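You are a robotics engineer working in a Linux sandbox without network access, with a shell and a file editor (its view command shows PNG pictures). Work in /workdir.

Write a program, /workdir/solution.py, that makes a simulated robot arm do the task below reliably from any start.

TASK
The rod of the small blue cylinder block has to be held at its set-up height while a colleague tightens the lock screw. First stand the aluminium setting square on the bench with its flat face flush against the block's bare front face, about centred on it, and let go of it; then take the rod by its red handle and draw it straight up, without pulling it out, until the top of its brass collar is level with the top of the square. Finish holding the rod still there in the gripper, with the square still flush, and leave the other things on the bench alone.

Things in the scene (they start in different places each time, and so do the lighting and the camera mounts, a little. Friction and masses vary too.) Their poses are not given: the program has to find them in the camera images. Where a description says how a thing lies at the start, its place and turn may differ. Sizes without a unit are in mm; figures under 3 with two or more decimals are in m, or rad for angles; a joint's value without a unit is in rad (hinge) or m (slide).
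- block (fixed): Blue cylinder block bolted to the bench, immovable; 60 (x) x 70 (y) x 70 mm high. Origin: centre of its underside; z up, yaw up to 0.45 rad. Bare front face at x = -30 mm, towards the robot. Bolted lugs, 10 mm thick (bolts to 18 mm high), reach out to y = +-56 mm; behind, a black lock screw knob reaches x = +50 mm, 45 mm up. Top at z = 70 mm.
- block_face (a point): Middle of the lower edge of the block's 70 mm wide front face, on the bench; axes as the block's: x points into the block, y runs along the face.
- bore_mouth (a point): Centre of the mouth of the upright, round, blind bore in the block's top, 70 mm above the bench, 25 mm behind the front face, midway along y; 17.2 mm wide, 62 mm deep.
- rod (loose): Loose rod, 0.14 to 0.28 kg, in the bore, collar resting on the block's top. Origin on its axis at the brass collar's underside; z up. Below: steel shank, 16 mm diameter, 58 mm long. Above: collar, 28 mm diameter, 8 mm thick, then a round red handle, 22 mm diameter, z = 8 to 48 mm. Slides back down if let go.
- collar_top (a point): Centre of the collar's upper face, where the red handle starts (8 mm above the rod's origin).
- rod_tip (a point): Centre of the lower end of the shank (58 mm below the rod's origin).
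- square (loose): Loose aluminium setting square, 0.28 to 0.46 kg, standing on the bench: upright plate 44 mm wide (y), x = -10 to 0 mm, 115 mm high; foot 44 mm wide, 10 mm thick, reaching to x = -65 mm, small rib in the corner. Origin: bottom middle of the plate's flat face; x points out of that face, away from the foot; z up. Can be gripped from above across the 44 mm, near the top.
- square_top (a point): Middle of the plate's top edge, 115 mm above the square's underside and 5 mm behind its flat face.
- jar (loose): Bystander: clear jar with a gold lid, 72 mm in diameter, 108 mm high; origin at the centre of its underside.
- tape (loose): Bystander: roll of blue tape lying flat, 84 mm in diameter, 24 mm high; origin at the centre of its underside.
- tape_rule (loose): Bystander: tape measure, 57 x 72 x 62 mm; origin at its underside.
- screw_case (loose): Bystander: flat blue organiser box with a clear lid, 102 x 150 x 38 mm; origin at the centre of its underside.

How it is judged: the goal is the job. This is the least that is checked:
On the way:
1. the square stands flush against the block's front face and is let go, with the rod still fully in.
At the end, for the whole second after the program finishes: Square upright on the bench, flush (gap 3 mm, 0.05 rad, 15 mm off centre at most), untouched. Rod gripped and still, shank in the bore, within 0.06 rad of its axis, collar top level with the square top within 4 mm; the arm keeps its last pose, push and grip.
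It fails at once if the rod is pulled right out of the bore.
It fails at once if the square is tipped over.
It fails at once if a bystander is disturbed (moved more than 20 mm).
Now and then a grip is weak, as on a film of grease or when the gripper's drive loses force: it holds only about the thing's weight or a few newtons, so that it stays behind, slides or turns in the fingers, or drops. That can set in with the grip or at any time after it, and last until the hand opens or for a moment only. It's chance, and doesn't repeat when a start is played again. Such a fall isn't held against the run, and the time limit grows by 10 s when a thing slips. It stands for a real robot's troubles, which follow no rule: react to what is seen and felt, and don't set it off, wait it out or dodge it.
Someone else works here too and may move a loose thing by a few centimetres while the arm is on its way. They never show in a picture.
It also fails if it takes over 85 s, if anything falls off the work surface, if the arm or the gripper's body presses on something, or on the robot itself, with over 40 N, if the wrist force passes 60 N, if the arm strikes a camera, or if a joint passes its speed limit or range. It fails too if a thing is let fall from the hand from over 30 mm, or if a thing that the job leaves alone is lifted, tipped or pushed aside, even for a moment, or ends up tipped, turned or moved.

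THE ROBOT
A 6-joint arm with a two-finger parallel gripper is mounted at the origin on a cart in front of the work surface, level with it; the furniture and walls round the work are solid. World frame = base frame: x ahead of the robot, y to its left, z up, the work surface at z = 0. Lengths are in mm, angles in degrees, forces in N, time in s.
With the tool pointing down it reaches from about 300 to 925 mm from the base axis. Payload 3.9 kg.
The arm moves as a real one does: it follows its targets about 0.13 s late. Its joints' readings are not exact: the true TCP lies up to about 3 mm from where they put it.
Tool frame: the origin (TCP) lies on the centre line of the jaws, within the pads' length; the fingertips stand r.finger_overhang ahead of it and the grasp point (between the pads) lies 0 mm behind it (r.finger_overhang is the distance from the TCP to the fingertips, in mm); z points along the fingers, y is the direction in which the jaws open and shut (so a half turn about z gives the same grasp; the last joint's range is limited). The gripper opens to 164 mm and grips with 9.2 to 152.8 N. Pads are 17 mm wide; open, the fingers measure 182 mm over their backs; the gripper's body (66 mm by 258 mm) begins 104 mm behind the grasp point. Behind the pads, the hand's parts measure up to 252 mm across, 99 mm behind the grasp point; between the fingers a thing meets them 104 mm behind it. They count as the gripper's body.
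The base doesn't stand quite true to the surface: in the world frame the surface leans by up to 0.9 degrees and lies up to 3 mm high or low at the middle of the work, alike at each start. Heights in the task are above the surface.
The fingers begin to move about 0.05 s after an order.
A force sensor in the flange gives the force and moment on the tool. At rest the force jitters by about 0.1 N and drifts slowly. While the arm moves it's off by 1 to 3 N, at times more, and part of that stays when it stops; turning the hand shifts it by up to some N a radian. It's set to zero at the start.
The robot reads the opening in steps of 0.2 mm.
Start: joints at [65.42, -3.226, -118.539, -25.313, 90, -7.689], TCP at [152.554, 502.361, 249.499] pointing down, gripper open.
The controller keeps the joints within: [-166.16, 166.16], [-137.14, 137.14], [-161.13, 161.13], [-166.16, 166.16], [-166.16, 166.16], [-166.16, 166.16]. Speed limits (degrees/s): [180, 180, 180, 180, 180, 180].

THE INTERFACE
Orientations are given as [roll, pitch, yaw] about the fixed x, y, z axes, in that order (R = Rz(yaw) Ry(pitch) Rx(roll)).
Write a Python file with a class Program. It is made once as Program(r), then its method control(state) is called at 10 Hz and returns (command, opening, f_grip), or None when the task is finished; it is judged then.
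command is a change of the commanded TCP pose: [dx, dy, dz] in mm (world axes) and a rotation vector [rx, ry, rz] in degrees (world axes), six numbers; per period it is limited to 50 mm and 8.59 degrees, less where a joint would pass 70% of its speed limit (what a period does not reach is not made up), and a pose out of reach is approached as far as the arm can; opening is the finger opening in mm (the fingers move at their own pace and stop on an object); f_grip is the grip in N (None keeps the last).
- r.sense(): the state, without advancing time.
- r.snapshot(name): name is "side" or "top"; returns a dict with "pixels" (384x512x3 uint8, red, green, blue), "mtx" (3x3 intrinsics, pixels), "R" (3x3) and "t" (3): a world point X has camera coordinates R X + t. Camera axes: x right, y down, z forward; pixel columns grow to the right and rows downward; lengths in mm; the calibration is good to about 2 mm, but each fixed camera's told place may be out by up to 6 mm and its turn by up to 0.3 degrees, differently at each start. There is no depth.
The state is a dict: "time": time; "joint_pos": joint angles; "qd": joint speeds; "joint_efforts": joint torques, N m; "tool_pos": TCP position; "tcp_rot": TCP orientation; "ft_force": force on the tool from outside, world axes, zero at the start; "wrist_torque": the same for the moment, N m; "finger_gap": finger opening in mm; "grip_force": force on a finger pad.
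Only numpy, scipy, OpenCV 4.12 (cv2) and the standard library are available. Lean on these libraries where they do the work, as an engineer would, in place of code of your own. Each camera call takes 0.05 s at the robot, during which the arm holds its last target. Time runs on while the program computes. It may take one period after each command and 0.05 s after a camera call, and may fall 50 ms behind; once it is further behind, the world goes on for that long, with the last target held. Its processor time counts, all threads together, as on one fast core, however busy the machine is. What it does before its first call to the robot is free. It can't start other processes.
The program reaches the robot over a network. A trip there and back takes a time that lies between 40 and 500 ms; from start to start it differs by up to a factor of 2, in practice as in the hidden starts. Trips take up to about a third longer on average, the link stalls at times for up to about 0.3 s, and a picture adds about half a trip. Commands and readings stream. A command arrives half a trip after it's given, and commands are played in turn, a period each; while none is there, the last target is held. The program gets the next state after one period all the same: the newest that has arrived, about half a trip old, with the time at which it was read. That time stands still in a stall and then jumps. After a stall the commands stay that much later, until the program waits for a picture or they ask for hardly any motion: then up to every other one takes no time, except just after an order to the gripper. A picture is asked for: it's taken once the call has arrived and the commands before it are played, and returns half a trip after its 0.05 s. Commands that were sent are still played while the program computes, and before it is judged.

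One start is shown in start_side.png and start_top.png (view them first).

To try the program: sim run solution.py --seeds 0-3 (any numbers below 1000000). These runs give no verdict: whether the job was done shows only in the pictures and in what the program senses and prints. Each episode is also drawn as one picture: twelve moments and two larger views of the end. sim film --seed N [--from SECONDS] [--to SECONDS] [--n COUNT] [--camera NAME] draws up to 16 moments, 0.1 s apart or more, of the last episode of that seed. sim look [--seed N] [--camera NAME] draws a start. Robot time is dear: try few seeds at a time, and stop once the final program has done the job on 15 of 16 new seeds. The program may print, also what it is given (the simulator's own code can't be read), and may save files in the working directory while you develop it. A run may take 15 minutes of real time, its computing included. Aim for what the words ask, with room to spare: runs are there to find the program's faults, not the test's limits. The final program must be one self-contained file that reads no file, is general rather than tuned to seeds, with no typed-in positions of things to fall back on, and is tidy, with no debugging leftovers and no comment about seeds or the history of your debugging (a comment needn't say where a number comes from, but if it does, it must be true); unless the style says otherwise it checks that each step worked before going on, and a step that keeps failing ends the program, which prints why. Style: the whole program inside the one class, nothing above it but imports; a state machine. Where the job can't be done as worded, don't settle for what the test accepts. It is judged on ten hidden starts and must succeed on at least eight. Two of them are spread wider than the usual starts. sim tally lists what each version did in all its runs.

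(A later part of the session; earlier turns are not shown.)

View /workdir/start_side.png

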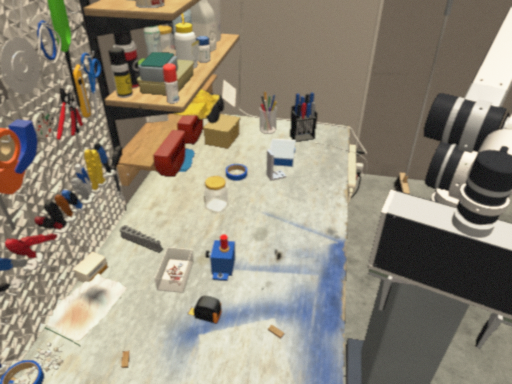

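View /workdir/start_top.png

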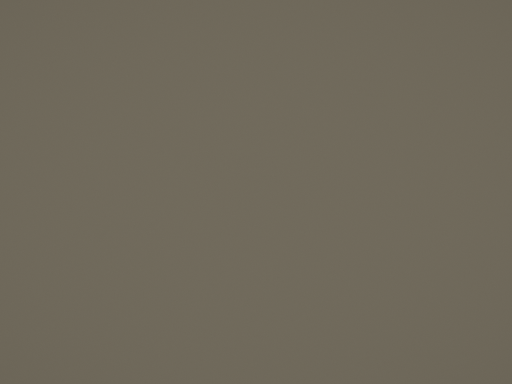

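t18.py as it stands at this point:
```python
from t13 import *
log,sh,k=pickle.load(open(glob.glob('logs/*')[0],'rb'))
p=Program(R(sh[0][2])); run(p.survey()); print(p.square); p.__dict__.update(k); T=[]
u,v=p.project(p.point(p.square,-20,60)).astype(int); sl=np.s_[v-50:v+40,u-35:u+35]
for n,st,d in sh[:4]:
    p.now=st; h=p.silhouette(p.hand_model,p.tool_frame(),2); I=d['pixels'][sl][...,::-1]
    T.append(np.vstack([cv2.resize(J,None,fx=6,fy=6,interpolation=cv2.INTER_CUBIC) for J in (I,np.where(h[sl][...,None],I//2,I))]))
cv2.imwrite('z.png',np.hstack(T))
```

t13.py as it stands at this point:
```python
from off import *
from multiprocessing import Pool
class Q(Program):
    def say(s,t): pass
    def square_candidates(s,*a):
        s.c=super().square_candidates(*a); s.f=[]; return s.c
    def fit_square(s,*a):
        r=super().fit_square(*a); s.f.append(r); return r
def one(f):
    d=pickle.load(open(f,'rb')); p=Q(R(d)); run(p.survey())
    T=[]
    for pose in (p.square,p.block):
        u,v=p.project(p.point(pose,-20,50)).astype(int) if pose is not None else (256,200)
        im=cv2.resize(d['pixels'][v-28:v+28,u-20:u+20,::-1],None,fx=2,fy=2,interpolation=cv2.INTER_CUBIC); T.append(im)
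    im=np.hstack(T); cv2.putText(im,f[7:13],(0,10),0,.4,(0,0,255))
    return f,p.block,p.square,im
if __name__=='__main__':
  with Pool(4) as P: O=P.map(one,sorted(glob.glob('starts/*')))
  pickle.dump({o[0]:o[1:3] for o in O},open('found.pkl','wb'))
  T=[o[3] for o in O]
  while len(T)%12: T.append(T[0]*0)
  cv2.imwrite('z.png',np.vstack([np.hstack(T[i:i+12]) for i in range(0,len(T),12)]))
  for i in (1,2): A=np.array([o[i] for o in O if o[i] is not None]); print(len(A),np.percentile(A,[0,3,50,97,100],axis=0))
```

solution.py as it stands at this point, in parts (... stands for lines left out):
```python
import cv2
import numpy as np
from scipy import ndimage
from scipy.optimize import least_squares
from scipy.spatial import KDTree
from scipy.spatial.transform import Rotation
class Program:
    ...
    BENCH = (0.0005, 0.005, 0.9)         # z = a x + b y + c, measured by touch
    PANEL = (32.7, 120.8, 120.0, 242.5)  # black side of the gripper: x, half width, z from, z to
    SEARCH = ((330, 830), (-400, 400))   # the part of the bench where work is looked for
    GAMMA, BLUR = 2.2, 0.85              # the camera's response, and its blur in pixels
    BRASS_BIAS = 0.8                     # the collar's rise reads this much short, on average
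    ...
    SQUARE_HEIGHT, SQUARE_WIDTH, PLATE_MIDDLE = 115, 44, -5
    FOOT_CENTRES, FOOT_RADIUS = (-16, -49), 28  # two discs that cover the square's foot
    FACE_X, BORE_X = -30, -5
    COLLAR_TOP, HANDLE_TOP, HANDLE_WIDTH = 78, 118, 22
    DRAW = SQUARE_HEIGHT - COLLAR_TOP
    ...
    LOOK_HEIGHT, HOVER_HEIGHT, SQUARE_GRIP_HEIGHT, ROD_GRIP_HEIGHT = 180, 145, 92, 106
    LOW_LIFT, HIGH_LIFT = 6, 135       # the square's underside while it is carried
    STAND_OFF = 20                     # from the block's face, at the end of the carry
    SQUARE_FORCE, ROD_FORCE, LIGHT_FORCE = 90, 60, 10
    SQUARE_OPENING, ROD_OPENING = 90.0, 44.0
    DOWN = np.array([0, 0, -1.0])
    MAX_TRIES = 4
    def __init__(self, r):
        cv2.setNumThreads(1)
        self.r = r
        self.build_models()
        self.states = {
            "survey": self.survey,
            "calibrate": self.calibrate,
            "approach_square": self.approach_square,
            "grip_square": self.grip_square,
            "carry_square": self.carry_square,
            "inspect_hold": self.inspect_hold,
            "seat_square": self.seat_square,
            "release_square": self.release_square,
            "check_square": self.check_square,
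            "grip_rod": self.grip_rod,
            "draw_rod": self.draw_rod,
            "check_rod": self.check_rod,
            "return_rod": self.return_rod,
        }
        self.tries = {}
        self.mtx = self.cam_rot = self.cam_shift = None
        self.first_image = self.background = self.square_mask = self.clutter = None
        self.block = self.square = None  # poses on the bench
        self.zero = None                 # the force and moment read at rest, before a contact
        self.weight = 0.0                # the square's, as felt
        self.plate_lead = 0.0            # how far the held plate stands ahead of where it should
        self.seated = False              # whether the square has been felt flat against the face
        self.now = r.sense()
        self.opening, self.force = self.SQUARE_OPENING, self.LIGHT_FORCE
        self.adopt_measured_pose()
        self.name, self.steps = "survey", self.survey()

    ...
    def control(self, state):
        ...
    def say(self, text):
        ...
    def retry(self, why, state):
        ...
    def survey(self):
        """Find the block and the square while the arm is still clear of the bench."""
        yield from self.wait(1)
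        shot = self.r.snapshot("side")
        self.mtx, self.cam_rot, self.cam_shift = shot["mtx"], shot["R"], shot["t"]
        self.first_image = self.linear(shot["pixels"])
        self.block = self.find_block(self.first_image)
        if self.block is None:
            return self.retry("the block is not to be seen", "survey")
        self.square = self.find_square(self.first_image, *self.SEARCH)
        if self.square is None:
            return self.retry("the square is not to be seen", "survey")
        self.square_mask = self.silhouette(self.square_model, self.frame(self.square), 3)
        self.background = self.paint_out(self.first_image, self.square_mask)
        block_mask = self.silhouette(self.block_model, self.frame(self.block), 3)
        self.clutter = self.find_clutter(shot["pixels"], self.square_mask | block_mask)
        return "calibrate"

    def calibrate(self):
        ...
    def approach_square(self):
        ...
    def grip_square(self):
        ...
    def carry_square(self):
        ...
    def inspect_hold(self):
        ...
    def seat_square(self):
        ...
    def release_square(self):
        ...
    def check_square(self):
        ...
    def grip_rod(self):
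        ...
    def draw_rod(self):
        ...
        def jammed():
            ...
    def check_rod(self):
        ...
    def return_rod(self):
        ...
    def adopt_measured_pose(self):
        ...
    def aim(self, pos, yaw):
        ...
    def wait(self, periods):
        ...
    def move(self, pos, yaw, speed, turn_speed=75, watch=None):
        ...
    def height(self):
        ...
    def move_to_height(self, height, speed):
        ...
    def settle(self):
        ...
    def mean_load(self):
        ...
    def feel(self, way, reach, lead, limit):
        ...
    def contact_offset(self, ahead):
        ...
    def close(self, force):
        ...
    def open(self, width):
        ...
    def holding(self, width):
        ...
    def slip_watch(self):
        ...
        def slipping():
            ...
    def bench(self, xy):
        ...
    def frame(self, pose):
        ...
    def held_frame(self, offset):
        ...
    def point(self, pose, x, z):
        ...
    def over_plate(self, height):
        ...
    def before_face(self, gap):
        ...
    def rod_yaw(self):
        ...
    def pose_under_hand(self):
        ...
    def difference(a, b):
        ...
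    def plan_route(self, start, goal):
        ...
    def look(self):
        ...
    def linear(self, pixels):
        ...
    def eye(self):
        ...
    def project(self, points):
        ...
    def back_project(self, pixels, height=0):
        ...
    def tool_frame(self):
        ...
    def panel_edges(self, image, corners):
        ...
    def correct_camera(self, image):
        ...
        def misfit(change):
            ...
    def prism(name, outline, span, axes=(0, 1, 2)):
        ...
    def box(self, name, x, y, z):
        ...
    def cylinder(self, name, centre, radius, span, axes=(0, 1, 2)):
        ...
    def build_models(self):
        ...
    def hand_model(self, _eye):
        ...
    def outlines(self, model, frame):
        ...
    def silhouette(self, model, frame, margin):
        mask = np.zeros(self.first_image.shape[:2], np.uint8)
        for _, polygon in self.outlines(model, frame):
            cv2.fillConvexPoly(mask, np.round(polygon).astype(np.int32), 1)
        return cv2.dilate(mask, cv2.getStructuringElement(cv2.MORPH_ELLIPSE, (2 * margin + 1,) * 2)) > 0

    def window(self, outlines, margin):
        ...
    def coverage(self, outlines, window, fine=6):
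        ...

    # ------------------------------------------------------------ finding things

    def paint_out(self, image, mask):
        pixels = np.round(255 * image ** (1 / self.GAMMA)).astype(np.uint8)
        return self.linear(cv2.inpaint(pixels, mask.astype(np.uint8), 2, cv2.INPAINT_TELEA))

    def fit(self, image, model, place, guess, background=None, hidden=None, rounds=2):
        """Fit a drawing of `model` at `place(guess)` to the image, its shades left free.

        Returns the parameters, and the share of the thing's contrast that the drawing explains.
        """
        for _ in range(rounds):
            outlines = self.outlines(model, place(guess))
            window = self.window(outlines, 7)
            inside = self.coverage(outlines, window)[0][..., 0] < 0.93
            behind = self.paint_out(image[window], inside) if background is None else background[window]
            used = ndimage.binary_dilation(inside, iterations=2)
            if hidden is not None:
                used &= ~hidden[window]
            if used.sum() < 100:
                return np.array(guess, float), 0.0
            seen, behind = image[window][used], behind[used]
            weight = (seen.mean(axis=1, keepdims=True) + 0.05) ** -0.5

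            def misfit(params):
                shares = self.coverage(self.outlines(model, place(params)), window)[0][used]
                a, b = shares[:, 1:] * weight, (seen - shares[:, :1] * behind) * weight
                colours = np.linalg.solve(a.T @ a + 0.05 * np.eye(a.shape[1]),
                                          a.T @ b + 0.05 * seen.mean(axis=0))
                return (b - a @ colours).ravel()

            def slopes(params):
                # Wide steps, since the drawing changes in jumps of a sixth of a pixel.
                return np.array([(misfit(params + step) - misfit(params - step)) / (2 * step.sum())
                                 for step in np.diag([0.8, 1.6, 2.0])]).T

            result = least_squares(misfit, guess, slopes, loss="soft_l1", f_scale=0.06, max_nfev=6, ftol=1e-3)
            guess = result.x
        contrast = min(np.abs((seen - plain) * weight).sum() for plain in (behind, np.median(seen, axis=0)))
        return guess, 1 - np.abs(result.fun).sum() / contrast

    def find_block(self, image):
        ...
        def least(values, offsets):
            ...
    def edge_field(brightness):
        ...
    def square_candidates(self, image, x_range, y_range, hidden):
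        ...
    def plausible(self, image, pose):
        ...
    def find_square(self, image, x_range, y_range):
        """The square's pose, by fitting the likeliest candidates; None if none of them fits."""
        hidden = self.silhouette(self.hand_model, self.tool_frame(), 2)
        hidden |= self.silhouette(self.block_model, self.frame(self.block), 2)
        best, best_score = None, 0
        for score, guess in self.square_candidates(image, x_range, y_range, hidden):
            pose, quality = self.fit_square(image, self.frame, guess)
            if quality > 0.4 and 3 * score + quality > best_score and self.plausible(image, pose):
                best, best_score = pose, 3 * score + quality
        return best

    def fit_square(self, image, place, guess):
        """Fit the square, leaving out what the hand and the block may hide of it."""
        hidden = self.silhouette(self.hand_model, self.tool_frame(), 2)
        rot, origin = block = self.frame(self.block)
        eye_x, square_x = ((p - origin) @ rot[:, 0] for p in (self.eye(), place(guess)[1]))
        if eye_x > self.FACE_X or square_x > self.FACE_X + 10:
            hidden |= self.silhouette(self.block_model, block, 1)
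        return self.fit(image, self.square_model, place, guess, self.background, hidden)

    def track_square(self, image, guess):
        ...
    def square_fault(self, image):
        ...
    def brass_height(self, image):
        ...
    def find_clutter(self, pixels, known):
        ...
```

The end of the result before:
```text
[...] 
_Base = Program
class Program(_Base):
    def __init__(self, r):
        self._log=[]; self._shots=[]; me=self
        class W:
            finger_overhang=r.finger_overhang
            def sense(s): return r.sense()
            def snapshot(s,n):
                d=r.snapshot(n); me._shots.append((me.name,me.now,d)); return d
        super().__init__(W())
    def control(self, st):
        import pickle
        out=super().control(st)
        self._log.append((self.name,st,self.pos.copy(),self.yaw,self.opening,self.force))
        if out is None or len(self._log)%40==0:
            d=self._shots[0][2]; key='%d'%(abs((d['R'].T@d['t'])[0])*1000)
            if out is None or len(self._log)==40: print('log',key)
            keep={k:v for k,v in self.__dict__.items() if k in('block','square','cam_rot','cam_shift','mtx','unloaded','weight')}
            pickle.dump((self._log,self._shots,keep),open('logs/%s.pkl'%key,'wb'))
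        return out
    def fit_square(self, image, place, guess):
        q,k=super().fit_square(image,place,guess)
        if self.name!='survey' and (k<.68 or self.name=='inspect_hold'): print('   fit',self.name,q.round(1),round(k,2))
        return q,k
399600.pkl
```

```bash
cd /workdir && OMP_NUM_THREADS=1 python3 t18.py; cp solution.py sol_v_before_occl.py; sim tally
```

View /workdir/z.png

```text
[598.98 306.78  -7.17]
versions 1-3: 27 runs
version 4, probe3a.py: 1 runs, on seeds 1; peak wrist force 50 N, highest fall 0 mm, largest shift of a thing to be left alone 0 mm
version 5, probe3a.py: 1 runs, on seeds 2; peak wrist force 61 N, highest fall 0 mm, largest shift of a thing to be left alone 0 mm
version 6, probe3a.py: 2 runs, on seeds 10-11; peak wrist force 3 N, highest fall 0 mm, largest shift of a thing to be left alone 0 mm
version 7, dbg.py: 2 runs, on seeds 1-2; peak wrist force 10 N, highest fall 0 mm, largest shift of a thing to be left alone 0 mm
version 8, dbg.py: 6 runs, on seeds 3-8; peak wrist force 23 N, highest fall 0 mm, largest shift of a thing to be left alone 0 mm
version 9, dbg.py: 6 runs, on seeds 3-4,6-9; peak wrist force 22 N, highest fall 0 mm, largest shift of a thing to be left alone 0 mm
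version 10, dbg.py: 8 runs, on seeds 10-17; peak wrist force 18 N, highest fall 0 mm, largest shift of a thing to be left alone 0 mm
version 11, inj.py: 1 runs, on seeds 22; peak wrist force 22 N, highest fall 0 mm, largest shift of a thing to be left alone 0 mm
version 12, dbg.py: 8 runs, on seeds 22,100-106; peak wrist force 64 N, highest fall 0 mm, largest shift of a thing to be left alone 0 mm
version 13, probe.py: 100 runs, on seeds 200-299; peak wrist force 0 N, highest fall 0 mm, largest shift of a thing to be left alone 0 mm
version 14, solution.py as it stands: 9 runs, on seeds 106,1000-1007; peak wrist force 19 N, highest fall 0 mm, largest shift of a thing to be left alone 0 mm
version 15, dbg.py: 1 runs, on seeds 1007; peak wrist force 2 N, highest fall 0 mm, largest shift of a thing to be left alone 0 mm
```

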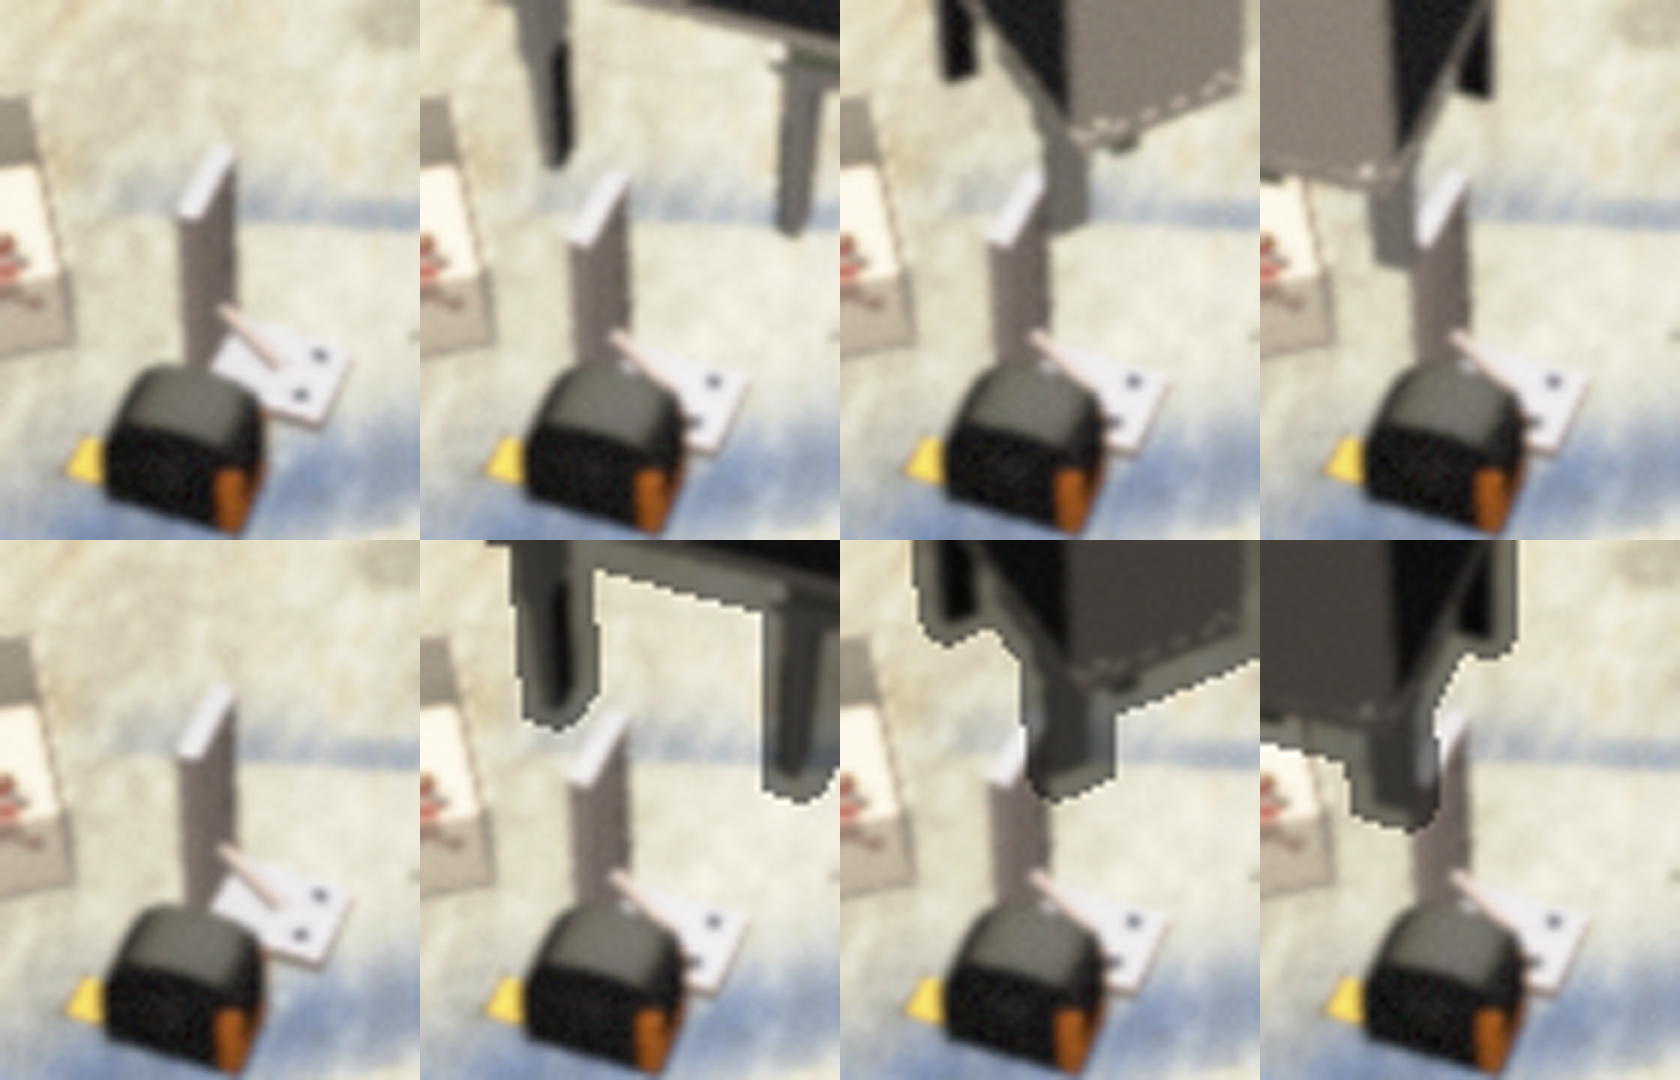

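```bash
cd /workdir && python3 - <<'E'
s=open('solution.py').read()
s=s.replace("""        self.first_image = self.background = self.square_mask = self.clutter = None
""","""        self.first_image = self.background = self.square_mask = self.bystanders = self.clutter = None
""")
s=s.replace("""        self.background = self.paint_out(self.first_image, self.square_mask)
        block_mask = self.silhouette(self.block_model, self.frame(self.block), 3)
        self.clutter = self.find_clutter(shot["pixels"], self.square_mask | block_mask)
""","""        known = self.square_mask | self.silhouette(self.block_model, self.frame(self.block), 3)
        self.bystanders = self.darker_than_bench(self.first_image) & ~known
        bare = self.paint_out(self.first_image, self.square_mask | self.grow(self.bystanders, 2))
        self.background = np.where(self.square_mask[..., None], bare, self.first_image)
        self.clutter = self.find_clutter(shot["pixels"], known)
""")
s=s.replace("""        return cv2.dilate(mask, cv2.getStructuringElement(cv2.MORPH_ELLIPSE, (2 * margin + 1,) * 2)) > 0
""","""        return self.grow(mask, margin)

    @staticmethod
    def grow(mask, margin):
        disc = cv2.getStructuringElement(cv2.MORPH_ELLIPSE, (2 * margin + 1,) * 2)
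        return cv2.dilate(mask.astype(np.uint8), disc) > 0
""")
s=s.replace("""    def fit(self, image, model""","""    def darker_than_bench(self, image):
        \"\"\"The patches in the work area that are much darker than the bench in some colour.\"\"\"
        corners = self.project(np.array([(x, y, 0) for x in self.SEARCH[0] for y in self.SEARCH[1]]))
        area = cv2.fillConvexPoly(np.zeros(image.shape[:2], np.uint8), cv2.convexHull(np.int32(corners)), 1) > 0
        dark = (image < 0.3 * np.median(image[area], axis=0)).any(axis=2)
        return ndimage.binary_opening(dark & area, np.ones((3, 3)))

    def occluders(self, image):
        \"\"\"Where the hand, or a bystander that shows as it did at first, would hide the square.\"\"\"
        hidden = self.silhouette(self.hand_model, self.tool_frame(), 2)
        if self.bystanders is None:
            return hidden
        same = np.abs(np.sqrt(image) - np.sqrt(self.first_image)).max(axis=2) < 0.07
        return hidden | self.grow(ndimage.binary_opening(self.bystanders & same, np.ones((3, 3))), 4)

    def fit(self, image, model""")
s=s.replace("""        hidden = self.silhouette(self.hand_model, self.tool_frame(), 2)
        hidden |= self.silhouette(self.block_model, self.frame(self.block), 2)
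""","""        hidden = self.occluders(image) | self.silhouette(self.block_model, self.frame(self.block), 2)
""")
s=s.replace('''        """Fit the square, leaving out what the hand and the block may hide of it."""
        hidden = self.silhouette(self.hand_model, self.tool_frame(), 2)
''','''        """Fit the square, leaving out what other things may hide of it."""
        hidden = self.occluders(image)
''')
open('solution.py','w').write(s)
E
cat > t19.py <<'E'
from t13 import *
log,sh,k=pickle.load(open('logs/399600.pkl','rb'))
p=Q(R(sh[0][2])); run(p.survey()); s0=p.square.copy(); print(p.square); p.__dict__.update(k); T=[]
u,v=p.project(p.point(s0,-20,60)).astype(int); sl=np.s_[v-50:v+40,u-35:u+35]
for n,st,d in sh[1:6]:
    p.now=st; im=p.linear(d['pixels']); t=time.time(); h=p.occluders(im); t=time.time()-t; I=d['pixels'][sl][...,::-1]
    r=p.track_square(im,s0); print(n,r,t,[(a.round(),round(b,2)) for a,b in p.f],[(round(a,2),b.round()) for a,b in p.c]); print('  true',p.fit_square(im,p.frame,(605,333,-6)))
    B=(255*p.background[sl][...,::-1]**(1/2.2)).astype(np.uint8)
    T.append(np.vstack([cv2.resize(J,None,fx=4,fy=4,interpolation=cv2.INTER_CUBIC) for J in (B,np.where(h[sl][...,None],I//2+np.uint8([0,0,100]),I))]))
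cv2.imwrite('z.png',np.hstack(T))
print(p.plan_route(np.array([605,333,-6.]),p.before_face(20)),p.block)
E
OMP_NUM_THREADS=1 python3 t19.py
```

View /workdir/z.png

```text
[598.98 306.78  -7.17]
calibrate [605.67 338.36  -8.31] 0.014401674270629883 [(array([606., 338.,  -8.]), np.float64(0.7)), (array([494., 178.,  10.]), np.float64(0.21)), (array([612., 320.,  41.]), np.float64(0.65)), (array([608., 315.,   2.]), np.float64(0.49)), (array([619., 163., -14.]), np.float64(0.25))] [(0.46, array([610., 333.,  -6.])), (0.33, array([494., 188.,   6.])), (0.32, array([614., 274.,  18.])), (0.3, array([600., 308., -18.])), (0.3, array([630., 181.,   6.]))]
  true (array([605.84, 338.92,  -9.03]), np.float64(0.6953284508564721))
approach_square [605.29 339.27  -8.87] 0.016788244247436523 [(array([605., 339.,  -9.]), np.float64(0.7)), (array([597., 200.,  12.]), np.float64(0.03)), (array([582., 134., -72.]), np.float64(0.08)), (array([594., 289., -79.]), np.float64(0.22)), (array([605., 167., -14.]), np.float64(0.26))] [(0.42, array([610., 333.,  -6.])), (0.33, array([593., 199.,   6.])), (0.33, array([582., 132., -78.])), (0.31, array([592., 292., -78.])), (0.3, array([614., 186.,   6.]))]
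  true (array([605.34, 339.58,  -8.26]), np.float64(0.6963345012879031))
approach_square [605.23 341.46  -9.08] 0.02135157585144043 [(array([605., 341.,  -9.]), np.float64(0.7)), (array([601., 140., -52.]), np.float64(-0.5)), (array([608., 315.,   3.]), np.float64(0.54)), (array([604., 325.,  55.]), np.float64(0.77)), (array([588., 292., -57.]), np.float64(0.17))] [(0.39, array([609., 336.,  -6.])), (0.3, array([582., 132., -78.])), (0.29, array([603., 305.,  -6.])), (0.29, array([616., 275.,  18.])), (0.29, array([587., 291., -66.]))]
  true (array([605.49, 340.58,  -9.25]), np.float64(0.7030748174874948))
approach_square [605.95 338.56  -9.19] 0.013720273971557617 [(array([606., 339.,  -9.]), np.float64(0.69)), (array([575., 192.,   8.]), np.float64(0.2)), (array([608., 315.,   3.]), np.float64(0.49)), (array([609., 325.,  36.]), np.float64(0.61)), (array([558., 151., -74.]), np.float64(0.35))] [(0.49, array([610., 333.,  -6.])), (0.36, array([572., 199.,   6.])), (0.33, array([600., 308., -18.])), (0.32, array([615., 279.,  18.])), (0.32, array([560., 150., -78.]))]
  true (array([605.73, 337.93,  -8.32]), np.float64(0.6948936282419839))
approach_square [605.22 339.31  -8.5 ] 0.014611005783081055 [(array([605., 339.,  -8.]), np.float64(0.7)), (array([614., 172., -13.]), np.float64(-0.03)), (array([ 562.,  129., -101.]), np.float64(0.09)), (array([596., 288., -79.]), np.float64(0.26)), (array([566., 149., -82.]), np.float64(-0.18))] [(0.41, array([610., 333.,  -6.])), (0.33, array([610., 202.,   6.])), (0.32, array([582., 132., -78.])), (0.32, array([592., 292., -78.])), (0.29, array([569., 152., -78.]))]
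  true (array([605.03, 340.44,  -9.02]), np.float64(0.6986271911429136))
[array([590.92, -36.46, -15.78])] [639.04 -50.06 -15.78]
```

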